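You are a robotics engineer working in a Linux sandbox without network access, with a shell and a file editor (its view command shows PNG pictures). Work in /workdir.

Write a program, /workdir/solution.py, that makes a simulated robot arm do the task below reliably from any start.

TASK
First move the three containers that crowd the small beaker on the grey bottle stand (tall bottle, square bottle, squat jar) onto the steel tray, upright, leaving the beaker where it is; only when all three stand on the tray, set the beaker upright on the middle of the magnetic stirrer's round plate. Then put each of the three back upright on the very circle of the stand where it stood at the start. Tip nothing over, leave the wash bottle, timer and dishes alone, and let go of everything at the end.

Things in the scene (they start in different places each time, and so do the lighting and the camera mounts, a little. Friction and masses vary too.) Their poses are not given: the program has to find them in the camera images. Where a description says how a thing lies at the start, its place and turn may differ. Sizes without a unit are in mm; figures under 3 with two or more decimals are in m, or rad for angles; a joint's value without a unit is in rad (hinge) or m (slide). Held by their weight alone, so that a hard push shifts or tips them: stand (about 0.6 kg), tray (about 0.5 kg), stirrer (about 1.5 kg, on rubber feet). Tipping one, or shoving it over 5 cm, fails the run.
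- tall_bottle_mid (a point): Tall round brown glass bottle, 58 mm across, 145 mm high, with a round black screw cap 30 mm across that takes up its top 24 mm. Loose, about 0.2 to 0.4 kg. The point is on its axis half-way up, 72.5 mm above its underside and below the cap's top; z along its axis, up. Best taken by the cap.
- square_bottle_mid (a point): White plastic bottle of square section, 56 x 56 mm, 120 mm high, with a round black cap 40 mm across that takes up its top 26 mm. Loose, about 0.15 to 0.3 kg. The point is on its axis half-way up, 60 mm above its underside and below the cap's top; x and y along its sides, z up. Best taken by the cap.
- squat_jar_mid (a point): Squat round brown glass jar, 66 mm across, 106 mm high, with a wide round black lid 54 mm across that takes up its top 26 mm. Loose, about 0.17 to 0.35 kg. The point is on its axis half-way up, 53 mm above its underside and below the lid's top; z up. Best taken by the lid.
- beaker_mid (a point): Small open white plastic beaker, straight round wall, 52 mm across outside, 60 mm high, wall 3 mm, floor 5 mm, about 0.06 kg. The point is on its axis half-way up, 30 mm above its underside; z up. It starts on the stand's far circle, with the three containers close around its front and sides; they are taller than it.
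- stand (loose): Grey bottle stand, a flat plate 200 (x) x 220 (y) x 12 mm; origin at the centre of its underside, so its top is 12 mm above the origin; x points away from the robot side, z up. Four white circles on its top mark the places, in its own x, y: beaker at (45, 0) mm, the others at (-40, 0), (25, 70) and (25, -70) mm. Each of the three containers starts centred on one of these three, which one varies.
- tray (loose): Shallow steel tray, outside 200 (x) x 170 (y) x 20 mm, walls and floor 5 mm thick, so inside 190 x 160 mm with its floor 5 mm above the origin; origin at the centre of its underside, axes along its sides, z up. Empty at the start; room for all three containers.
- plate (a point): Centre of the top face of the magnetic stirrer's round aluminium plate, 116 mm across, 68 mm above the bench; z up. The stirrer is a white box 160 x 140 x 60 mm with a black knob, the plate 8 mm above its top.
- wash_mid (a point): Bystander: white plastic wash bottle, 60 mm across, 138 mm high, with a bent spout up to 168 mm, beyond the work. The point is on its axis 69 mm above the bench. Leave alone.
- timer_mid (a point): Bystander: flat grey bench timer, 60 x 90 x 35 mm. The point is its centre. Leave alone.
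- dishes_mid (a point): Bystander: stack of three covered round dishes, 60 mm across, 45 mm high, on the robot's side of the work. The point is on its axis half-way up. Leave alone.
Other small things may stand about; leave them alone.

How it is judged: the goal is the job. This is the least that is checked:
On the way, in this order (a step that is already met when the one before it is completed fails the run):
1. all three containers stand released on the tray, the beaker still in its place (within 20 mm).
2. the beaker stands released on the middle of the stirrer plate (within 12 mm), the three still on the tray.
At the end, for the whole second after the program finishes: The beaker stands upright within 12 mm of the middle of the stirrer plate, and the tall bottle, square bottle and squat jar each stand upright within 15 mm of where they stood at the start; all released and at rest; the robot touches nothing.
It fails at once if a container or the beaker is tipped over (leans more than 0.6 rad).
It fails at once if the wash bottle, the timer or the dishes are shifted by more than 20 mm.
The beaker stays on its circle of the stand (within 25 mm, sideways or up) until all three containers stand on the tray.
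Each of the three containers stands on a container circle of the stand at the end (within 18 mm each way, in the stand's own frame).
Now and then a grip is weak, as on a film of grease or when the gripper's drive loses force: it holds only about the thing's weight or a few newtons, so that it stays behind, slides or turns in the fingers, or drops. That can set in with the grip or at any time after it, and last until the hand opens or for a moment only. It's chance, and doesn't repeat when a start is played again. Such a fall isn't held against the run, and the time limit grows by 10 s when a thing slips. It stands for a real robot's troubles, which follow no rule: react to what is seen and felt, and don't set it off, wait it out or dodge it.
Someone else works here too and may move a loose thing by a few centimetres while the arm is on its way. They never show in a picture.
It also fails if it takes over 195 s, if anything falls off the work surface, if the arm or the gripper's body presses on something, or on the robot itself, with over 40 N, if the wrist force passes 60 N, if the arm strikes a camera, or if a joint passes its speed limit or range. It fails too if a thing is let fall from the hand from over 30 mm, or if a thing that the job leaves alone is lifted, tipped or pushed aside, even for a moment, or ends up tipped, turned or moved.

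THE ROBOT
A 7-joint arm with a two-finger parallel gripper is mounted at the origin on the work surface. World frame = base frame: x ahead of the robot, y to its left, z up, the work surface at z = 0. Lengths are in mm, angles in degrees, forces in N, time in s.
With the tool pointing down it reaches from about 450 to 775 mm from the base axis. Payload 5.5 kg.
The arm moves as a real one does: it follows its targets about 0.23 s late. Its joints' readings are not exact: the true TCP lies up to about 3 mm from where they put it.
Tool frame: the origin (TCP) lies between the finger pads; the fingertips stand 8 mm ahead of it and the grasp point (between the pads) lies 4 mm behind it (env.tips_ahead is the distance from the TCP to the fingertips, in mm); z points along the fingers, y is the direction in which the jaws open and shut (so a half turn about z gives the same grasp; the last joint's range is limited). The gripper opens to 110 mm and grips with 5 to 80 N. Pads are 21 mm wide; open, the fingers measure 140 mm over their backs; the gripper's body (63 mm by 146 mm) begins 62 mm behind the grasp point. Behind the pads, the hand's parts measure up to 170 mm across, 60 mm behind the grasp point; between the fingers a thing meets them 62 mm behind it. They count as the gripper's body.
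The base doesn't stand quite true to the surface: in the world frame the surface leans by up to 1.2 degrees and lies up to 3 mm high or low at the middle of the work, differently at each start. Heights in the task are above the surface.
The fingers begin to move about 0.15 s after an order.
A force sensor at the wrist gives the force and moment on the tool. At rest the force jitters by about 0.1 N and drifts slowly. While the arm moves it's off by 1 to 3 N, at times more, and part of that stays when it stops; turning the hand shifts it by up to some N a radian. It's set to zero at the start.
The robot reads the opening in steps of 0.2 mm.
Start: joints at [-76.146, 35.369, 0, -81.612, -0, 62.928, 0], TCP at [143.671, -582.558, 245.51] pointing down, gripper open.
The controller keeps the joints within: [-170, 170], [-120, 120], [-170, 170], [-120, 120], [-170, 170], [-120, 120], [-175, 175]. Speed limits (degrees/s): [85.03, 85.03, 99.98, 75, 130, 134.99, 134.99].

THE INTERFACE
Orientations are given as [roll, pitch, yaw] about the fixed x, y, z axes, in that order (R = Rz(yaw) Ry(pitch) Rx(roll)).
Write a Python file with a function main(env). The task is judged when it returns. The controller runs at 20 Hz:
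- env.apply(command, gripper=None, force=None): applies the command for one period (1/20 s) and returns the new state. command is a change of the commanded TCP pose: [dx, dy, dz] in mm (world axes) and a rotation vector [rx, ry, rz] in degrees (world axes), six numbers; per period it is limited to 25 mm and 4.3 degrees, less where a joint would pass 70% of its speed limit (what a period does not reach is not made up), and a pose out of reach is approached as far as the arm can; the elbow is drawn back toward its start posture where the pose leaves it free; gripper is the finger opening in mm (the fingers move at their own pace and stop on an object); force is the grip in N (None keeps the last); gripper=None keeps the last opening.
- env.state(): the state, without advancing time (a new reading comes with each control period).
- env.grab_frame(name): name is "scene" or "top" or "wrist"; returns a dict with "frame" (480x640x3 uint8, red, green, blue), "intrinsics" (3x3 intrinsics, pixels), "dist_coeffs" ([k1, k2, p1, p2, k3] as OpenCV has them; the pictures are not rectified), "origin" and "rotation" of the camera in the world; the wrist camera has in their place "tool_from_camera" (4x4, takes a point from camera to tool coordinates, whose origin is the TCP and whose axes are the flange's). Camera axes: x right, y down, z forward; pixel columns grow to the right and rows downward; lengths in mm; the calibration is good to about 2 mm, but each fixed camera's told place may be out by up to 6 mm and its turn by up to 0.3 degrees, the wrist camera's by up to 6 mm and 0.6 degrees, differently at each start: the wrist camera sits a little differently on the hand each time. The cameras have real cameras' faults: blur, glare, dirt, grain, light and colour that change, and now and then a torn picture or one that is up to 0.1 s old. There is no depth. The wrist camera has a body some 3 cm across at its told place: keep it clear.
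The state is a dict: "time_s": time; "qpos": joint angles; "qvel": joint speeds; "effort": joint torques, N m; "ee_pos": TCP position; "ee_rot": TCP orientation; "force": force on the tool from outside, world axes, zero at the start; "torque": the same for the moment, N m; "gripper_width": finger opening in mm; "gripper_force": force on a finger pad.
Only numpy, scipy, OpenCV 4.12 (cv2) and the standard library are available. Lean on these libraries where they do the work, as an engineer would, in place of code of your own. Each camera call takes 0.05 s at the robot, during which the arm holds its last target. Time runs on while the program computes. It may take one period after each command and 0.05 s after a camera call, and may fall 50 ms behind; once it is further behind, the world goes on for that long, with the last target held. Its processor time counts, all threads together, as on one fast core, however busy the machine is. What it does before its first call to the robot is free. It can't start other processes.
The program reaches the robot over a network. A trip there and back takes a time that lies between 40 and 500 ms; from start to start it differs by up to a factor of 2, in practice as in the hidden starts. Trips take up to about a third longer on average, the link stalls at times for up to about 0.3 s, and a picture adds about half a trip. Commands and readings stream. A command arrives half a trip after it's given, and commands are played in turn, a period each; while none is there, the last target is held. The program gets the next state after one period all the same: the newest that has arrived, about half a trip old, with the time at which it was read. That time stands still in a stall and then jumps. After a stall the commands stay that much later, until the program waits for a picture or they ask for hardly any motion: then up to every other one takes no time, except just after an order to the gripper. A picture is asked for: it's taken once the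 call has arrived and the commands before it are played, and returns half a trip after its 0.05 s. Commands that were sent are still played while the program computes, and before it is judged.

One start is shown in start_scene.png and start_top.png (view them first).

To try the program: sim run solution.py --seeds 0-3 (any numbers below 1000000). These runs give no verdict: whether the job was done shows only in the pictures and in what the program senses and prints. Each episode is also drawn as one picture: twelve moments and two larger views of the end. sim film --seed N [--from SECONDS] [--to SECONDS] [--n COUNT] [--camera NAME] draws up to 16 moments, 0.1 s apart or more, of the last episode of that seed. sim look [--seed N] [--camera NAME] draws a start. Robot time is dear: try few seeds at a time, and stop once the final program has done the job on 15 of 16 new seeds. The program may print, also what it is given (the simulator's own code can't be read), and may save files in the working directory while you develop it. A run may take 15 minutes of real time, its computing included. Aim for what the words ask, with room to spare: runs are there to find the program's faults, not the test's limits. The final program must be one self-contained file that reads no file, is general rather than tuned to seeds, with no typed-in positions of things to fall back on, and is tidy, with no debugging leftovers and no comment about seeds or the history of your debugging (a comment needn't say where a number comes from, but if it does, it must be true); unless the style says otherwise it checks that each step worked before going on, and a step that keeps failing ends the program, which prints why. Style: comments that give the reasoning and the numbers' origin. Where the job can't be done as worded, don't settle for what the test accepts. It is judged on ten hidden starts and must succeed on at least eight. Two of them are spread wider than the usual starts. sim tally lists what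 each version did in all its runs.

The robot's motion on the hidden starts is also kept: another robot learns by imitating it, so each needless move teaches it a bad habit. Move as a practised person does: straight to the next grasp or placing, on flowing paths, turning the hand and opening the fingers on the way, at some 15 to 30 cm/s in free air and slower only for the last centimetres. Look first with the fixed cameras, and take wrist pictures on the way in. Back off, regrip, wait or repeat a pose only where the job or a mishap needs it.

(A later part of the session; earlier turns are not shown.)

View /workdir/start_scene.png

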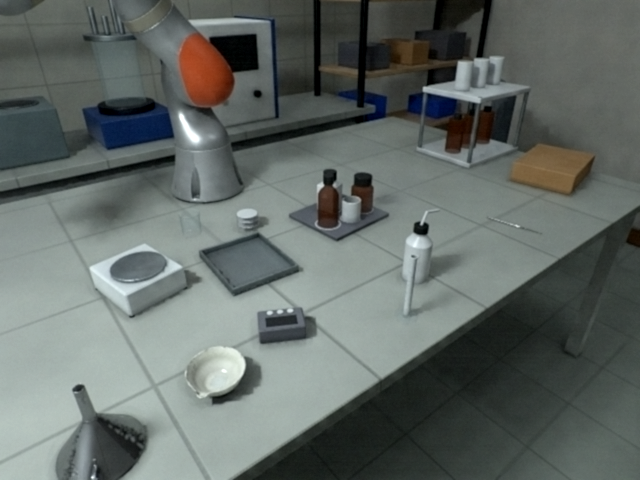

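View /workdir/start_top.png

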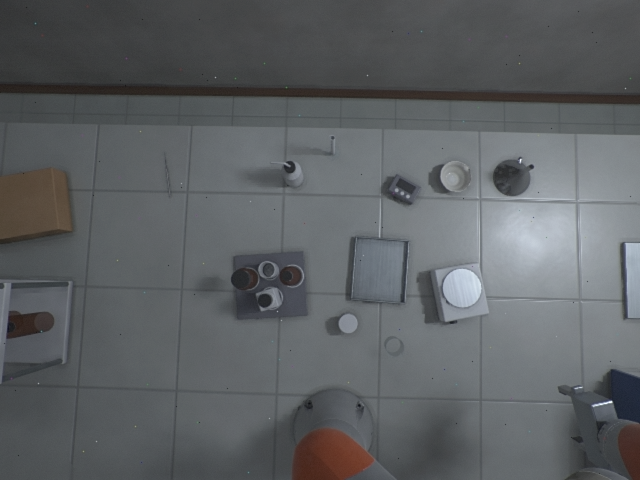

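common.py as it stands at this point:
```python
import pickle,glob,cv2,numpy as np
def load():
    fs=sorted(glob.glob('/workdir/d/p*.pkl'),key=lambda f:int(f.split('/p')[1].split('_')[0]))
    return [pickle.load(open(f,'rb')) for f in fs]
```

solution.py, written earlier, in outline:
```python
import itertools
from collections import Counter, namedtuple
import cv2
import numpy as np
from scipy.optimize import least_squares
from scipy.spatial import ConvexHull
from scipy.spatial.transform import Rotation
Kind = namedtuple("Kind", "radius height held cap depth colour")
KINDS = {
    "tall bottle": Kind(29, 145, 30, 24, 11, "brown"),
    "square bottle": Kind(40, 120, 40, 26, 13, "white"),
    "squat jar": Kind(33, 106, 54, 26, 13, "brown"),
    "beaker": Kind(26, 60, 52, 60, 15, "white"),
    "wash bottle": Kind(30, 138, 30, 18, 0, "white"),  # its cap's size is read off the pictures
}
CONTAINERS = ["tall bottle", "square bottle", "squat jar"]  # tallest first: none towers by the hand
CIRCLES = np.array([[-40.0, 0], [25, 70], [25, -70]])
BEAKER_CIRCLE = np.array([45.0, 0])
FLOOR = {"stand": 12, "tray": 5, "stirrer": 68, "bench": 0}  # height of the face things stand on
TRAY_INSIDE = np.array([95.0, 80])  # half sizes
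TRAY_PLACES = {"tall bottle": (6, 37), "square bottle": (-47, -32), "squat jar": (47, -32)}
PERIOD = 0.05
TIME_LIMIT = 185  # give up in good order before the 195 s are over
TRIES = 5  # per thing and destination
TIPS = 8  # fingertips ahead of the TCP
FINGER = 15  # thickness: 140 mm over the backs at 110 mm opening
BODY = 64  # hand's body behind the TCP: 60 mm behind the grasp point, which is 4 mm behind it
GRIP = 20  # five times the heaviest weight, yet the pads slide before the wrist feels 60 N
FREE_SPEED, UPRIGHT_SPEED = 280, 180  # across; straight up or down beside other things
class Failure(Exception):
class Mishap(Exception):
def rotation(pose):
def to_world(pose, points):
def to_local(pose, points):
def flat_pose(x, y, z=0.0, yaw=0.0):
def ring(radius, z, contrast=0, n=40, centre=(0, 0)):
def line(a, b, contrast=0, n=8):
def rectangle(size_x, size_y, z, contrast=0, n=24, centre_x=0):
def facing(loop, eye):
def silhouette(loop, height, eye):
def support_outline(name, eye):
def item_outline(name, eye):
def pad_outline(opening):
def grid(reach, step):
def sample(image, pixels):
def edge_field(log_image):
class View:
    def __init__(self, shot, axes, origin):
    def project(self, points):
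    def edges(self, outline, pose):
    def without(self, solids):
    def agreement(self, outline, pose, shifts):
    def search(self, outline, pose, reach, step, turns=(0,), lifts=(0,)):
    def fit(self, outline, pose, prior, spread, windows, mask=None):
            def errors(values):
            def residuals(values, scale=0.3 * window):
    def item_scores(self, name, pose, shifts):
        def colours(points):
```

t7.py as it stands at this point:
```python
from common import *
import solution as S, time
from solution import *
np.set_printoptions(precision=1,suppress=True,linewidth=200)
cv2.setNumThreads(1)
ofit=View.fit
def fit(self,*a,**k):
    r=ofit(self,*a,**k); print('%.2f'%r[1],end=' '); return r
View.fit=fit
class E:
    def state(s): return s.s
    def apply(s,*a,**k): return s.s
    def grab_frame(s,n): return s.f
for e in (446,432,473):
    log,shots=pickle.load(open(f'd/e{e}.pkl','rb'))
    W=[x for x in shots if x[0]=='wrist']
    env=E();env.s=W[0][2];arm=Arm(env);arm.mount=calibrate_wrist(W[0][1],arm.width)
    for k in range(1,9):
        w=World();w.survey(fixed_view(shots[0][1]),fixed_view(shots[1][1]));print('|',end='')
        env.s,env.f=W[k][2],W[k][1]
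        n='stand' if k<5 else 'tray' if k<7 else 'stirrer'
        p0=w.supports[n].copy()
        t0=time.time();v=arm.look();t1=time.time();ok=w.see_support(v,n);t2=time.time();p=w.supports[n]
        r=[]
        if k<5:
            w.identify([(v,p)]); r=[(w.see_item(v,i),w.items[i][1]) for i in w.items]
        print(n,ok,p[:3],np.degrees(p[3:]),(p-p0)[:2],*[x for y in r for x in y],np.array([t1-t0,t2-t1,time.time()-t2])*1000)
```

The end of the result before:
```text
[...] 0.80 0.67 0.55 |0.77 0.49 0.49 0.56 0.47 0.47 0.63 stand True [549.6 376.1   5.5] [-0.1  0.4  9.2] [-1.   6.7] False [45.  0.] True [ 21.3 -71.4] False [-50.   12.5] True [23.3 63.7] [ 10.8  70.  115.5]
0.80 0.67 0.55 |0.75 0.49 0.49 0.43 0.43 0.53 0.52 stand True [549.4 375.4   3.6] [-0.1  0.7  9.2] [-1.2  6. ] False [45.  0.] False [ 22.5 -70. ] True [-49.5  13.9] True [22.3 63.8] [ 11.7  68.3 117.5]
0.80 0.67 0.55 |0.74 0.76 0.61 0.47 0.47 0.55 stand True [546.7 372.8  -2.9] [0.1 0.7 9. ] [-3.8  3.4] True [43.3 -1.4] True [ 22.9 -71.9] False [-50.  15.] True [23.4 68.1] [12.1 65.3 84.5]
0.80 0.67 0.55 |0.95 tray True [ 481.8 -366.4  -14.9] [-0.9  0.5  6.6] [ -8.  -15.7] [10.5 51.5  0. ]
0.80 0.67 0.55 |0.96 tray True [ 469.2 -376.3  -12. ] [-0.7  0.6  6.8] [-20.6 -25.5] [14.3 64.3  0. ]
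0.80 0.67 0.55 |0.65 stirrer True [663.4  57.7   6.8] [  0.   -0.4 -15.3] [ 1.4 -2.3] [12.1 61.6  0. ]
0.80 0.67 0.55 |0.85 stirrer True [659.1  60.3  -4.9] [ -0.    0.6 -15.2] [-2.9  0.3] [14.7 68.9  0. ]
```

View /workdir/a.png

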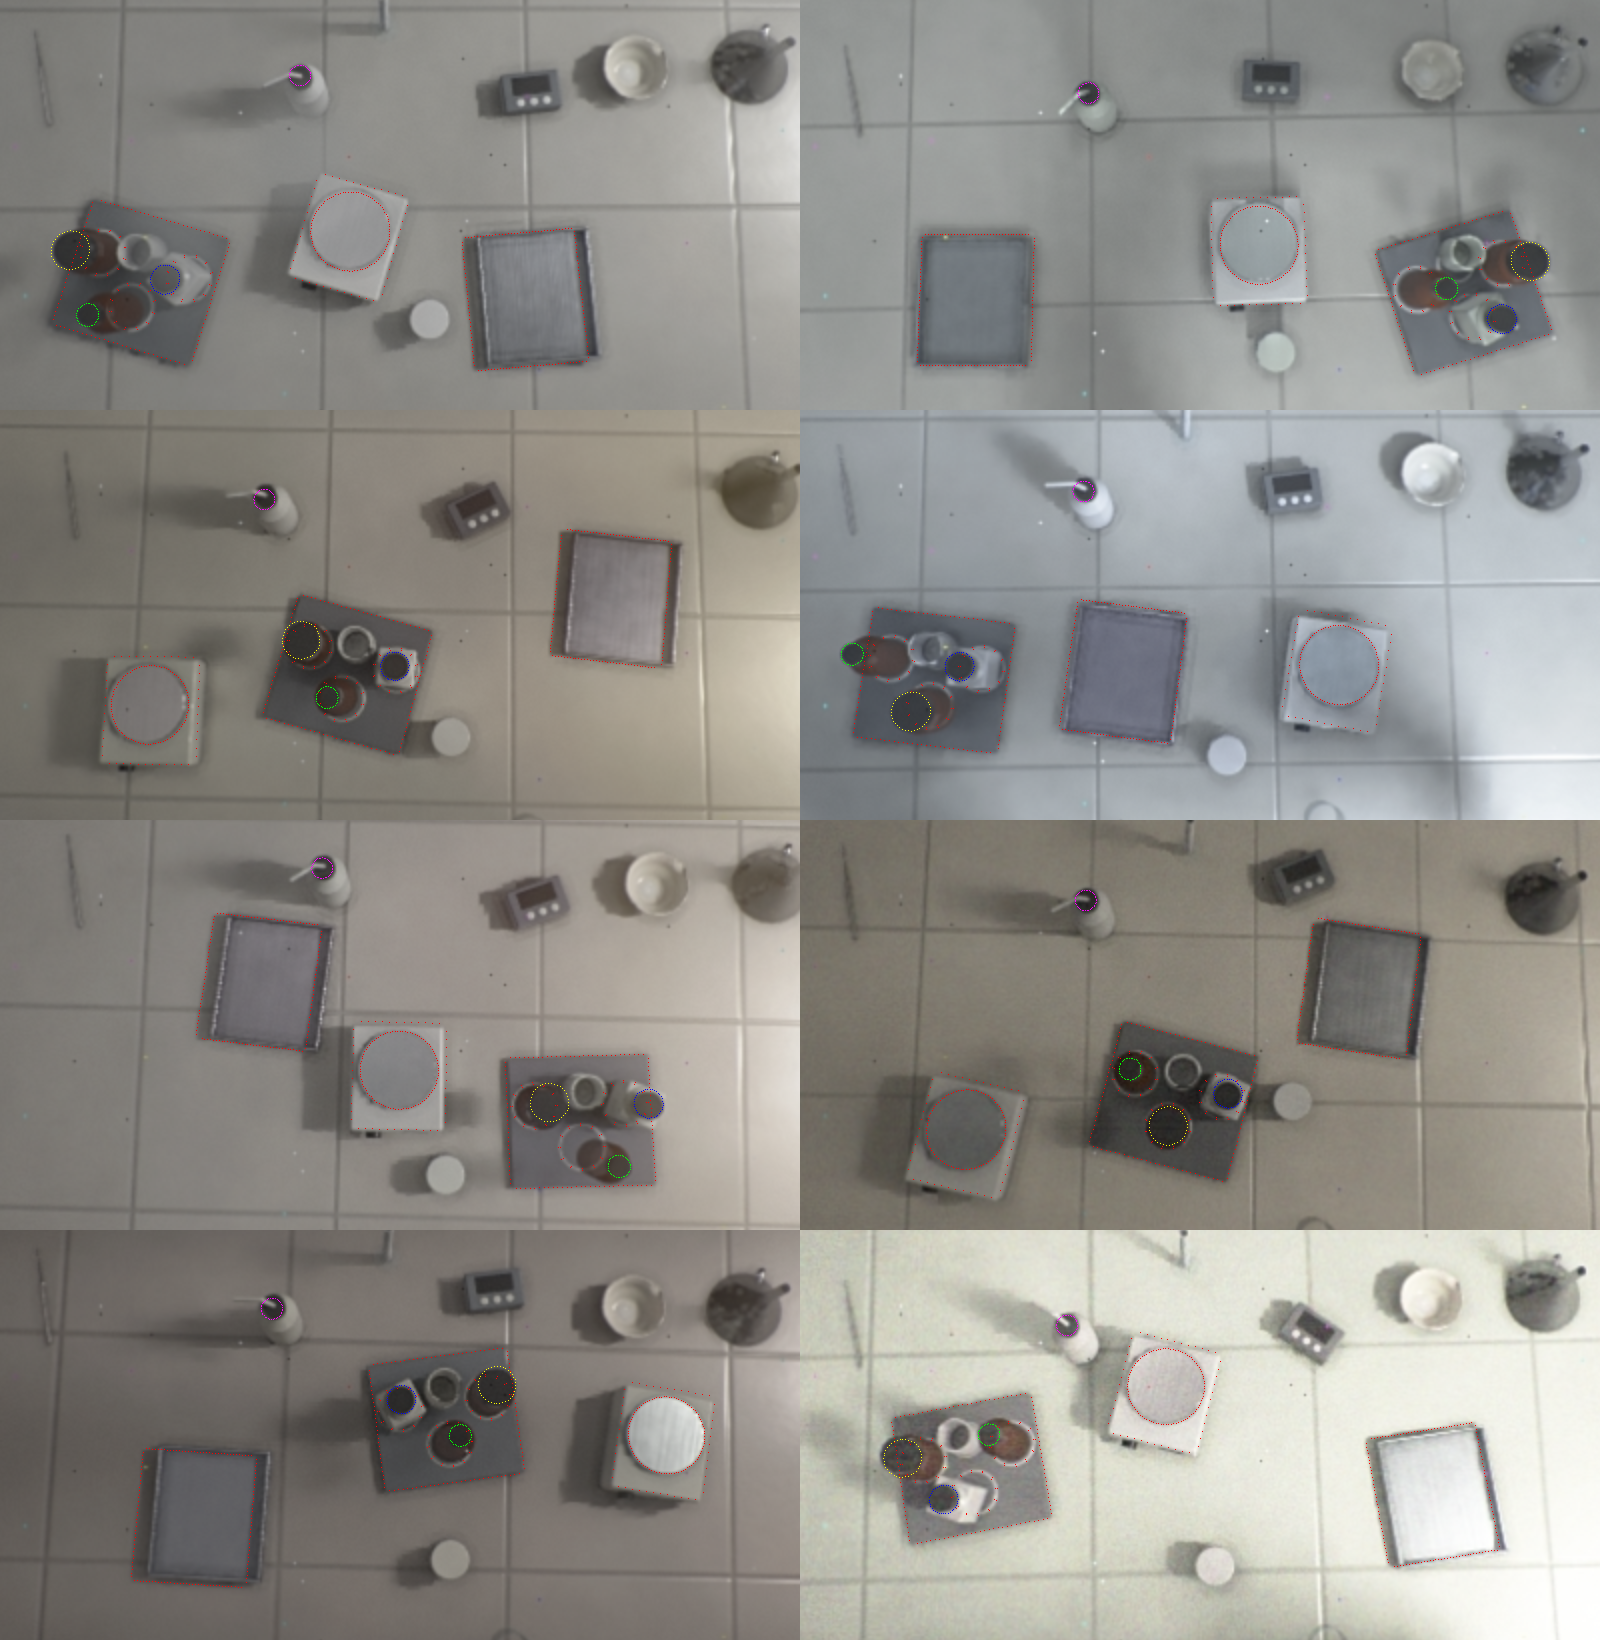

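```bash
cd /workdir; cat >> common.py <<'E'
def overlay(v,w,n):
    import solution as S
    im=cv2.resize(v.rgb if hasattr(v,'rgb') else np.clip((np.exp(v.log)*1.15-.15)*140,0,255).astype(np.uint8),None,fx=2,fy=2)[:,:,::-1].copy()
    def dr(p,c):
        for u in v.project(p)*2+.5: cv2.circle(im,(int(round(u[0])),int(round(u[1]))),1,c,-1)
    if n!='bench':
        p=w.supports[n]; dr(S.to_world(p,S.support_outline(n,S.to_local(p,v.origin))[:,:3]),(0,0,255))
    for i,(s,xy) in w.items.items():
        if s==n:
            f=w.foot(s,xy); dr(S.to_world(f,S.item_outline(i,S.to_local(f,v.origin))[:,:3]),(0,255,0))
    return im
E
sed -i 's/^for e in (446/ims={}\nfor e in (446/' t7.py; cat >> t7.py <<'E'
        ims[e,k]=overlay(v,w,n)[:750,150:1100]
cv2.imwrite('a.png',np.vstack([np.hstack([ims[473,3],ims[473,4]]),np.hstack([ims[432,6],ims[473,7]])]))
E
OMP_NUM_THREADS=1 python3 t7.py >/dev/null
```

View /workdir/a.png

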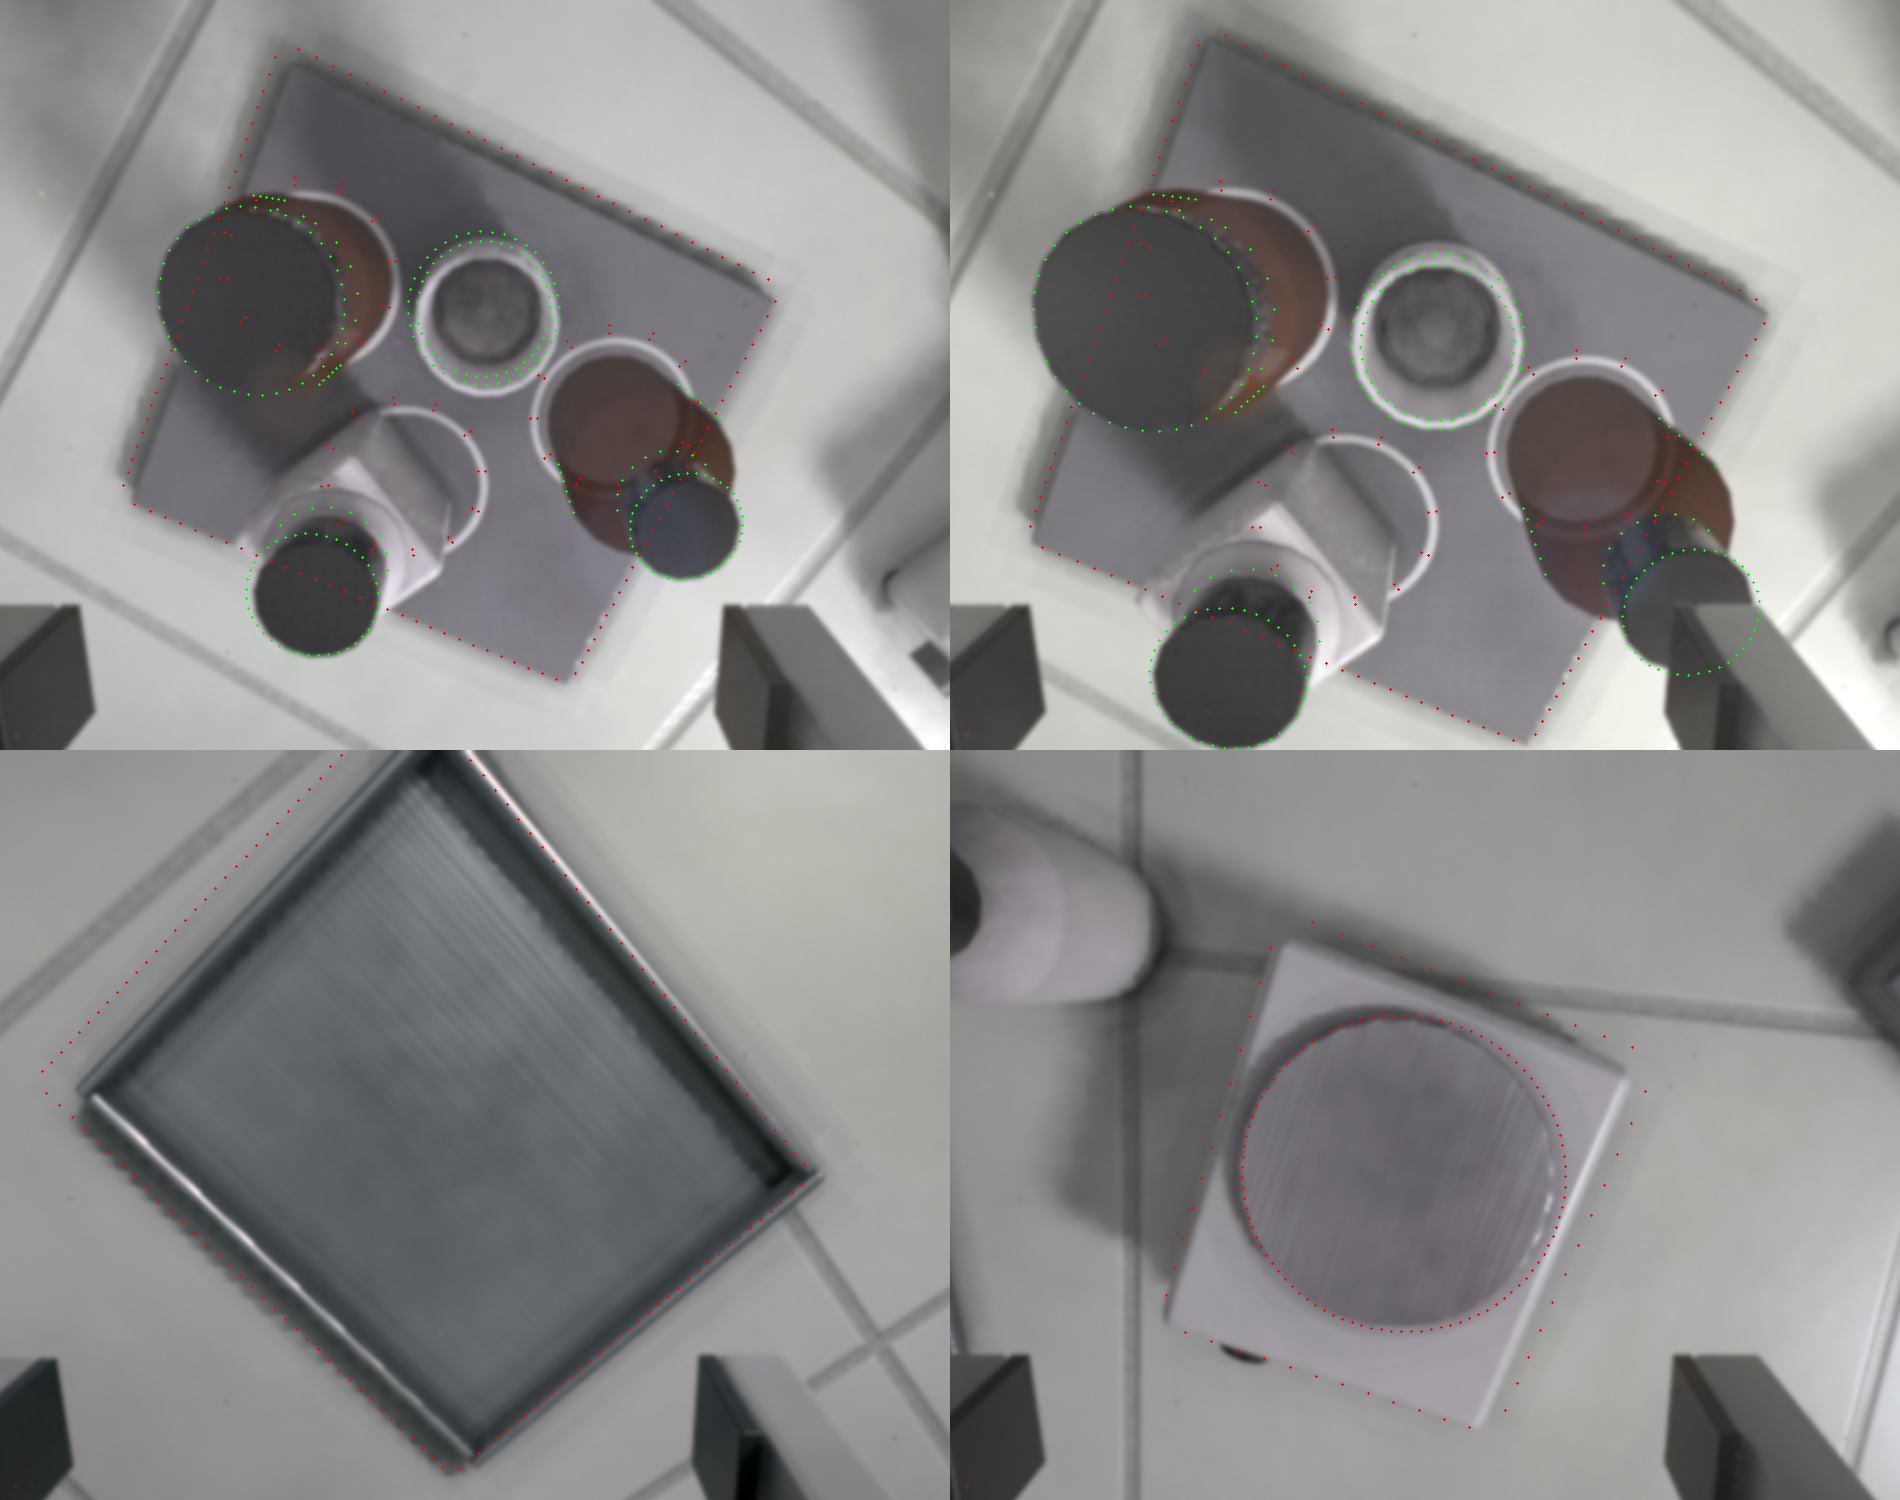

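```bash
cd /workdir; cat > t8.py <<'E'
from common import *
from solution import *
ims=[]
for e,k in((473,3),(432,6),(473,7),(473,6)):
    log,shots=pickle.load(open(f'd/e{e}.pkl','rb'))
    f=[x for x in shots if x[0]=='wrist'][k][1]
    r=cv2.undistort(f['frame'],f['intrinsics'],f['dist_coeffs']).astype(np.float32)
    b=np.median(r,axis=(0,1))
    L=np.log(cv2.GaussianBlur(r,(0,0),.6)/b+.15)
    gx=cv2.Sobel(L,5,1,0,scale=1/8);gy=cv2.Sobel(L,5,0,1,scale=1/8)
    m=np.sqrt((gx**2+gy**2).mean(2)); s=np.maximum(m-cv2.GaussianBlur(m,(0,0),1.6),0)
    print(np.median(m))
    a=np.clip(r/b*140,0,255)[20:370,100:520,::-1];c=cv2.cvtColor((s/(s+.02)*255).astype(np.float32),cv2.COLOR_GRAY2BGR)[20:370,100:520]
    ims.append(cv2.resize(np.vstack([a,c]),None,fx=1.5,fy=1.5,interpolation=cv2.INTER_CUBIC))
cv2.imwrite('a.png',np.hstack(ims[:3]).clip(0,255).astype(np.uint8))
E
python3 t8.py
```

View /workdir/a.png

```text
0.005510404
0.003564477
0.004350488
0.004084726
```

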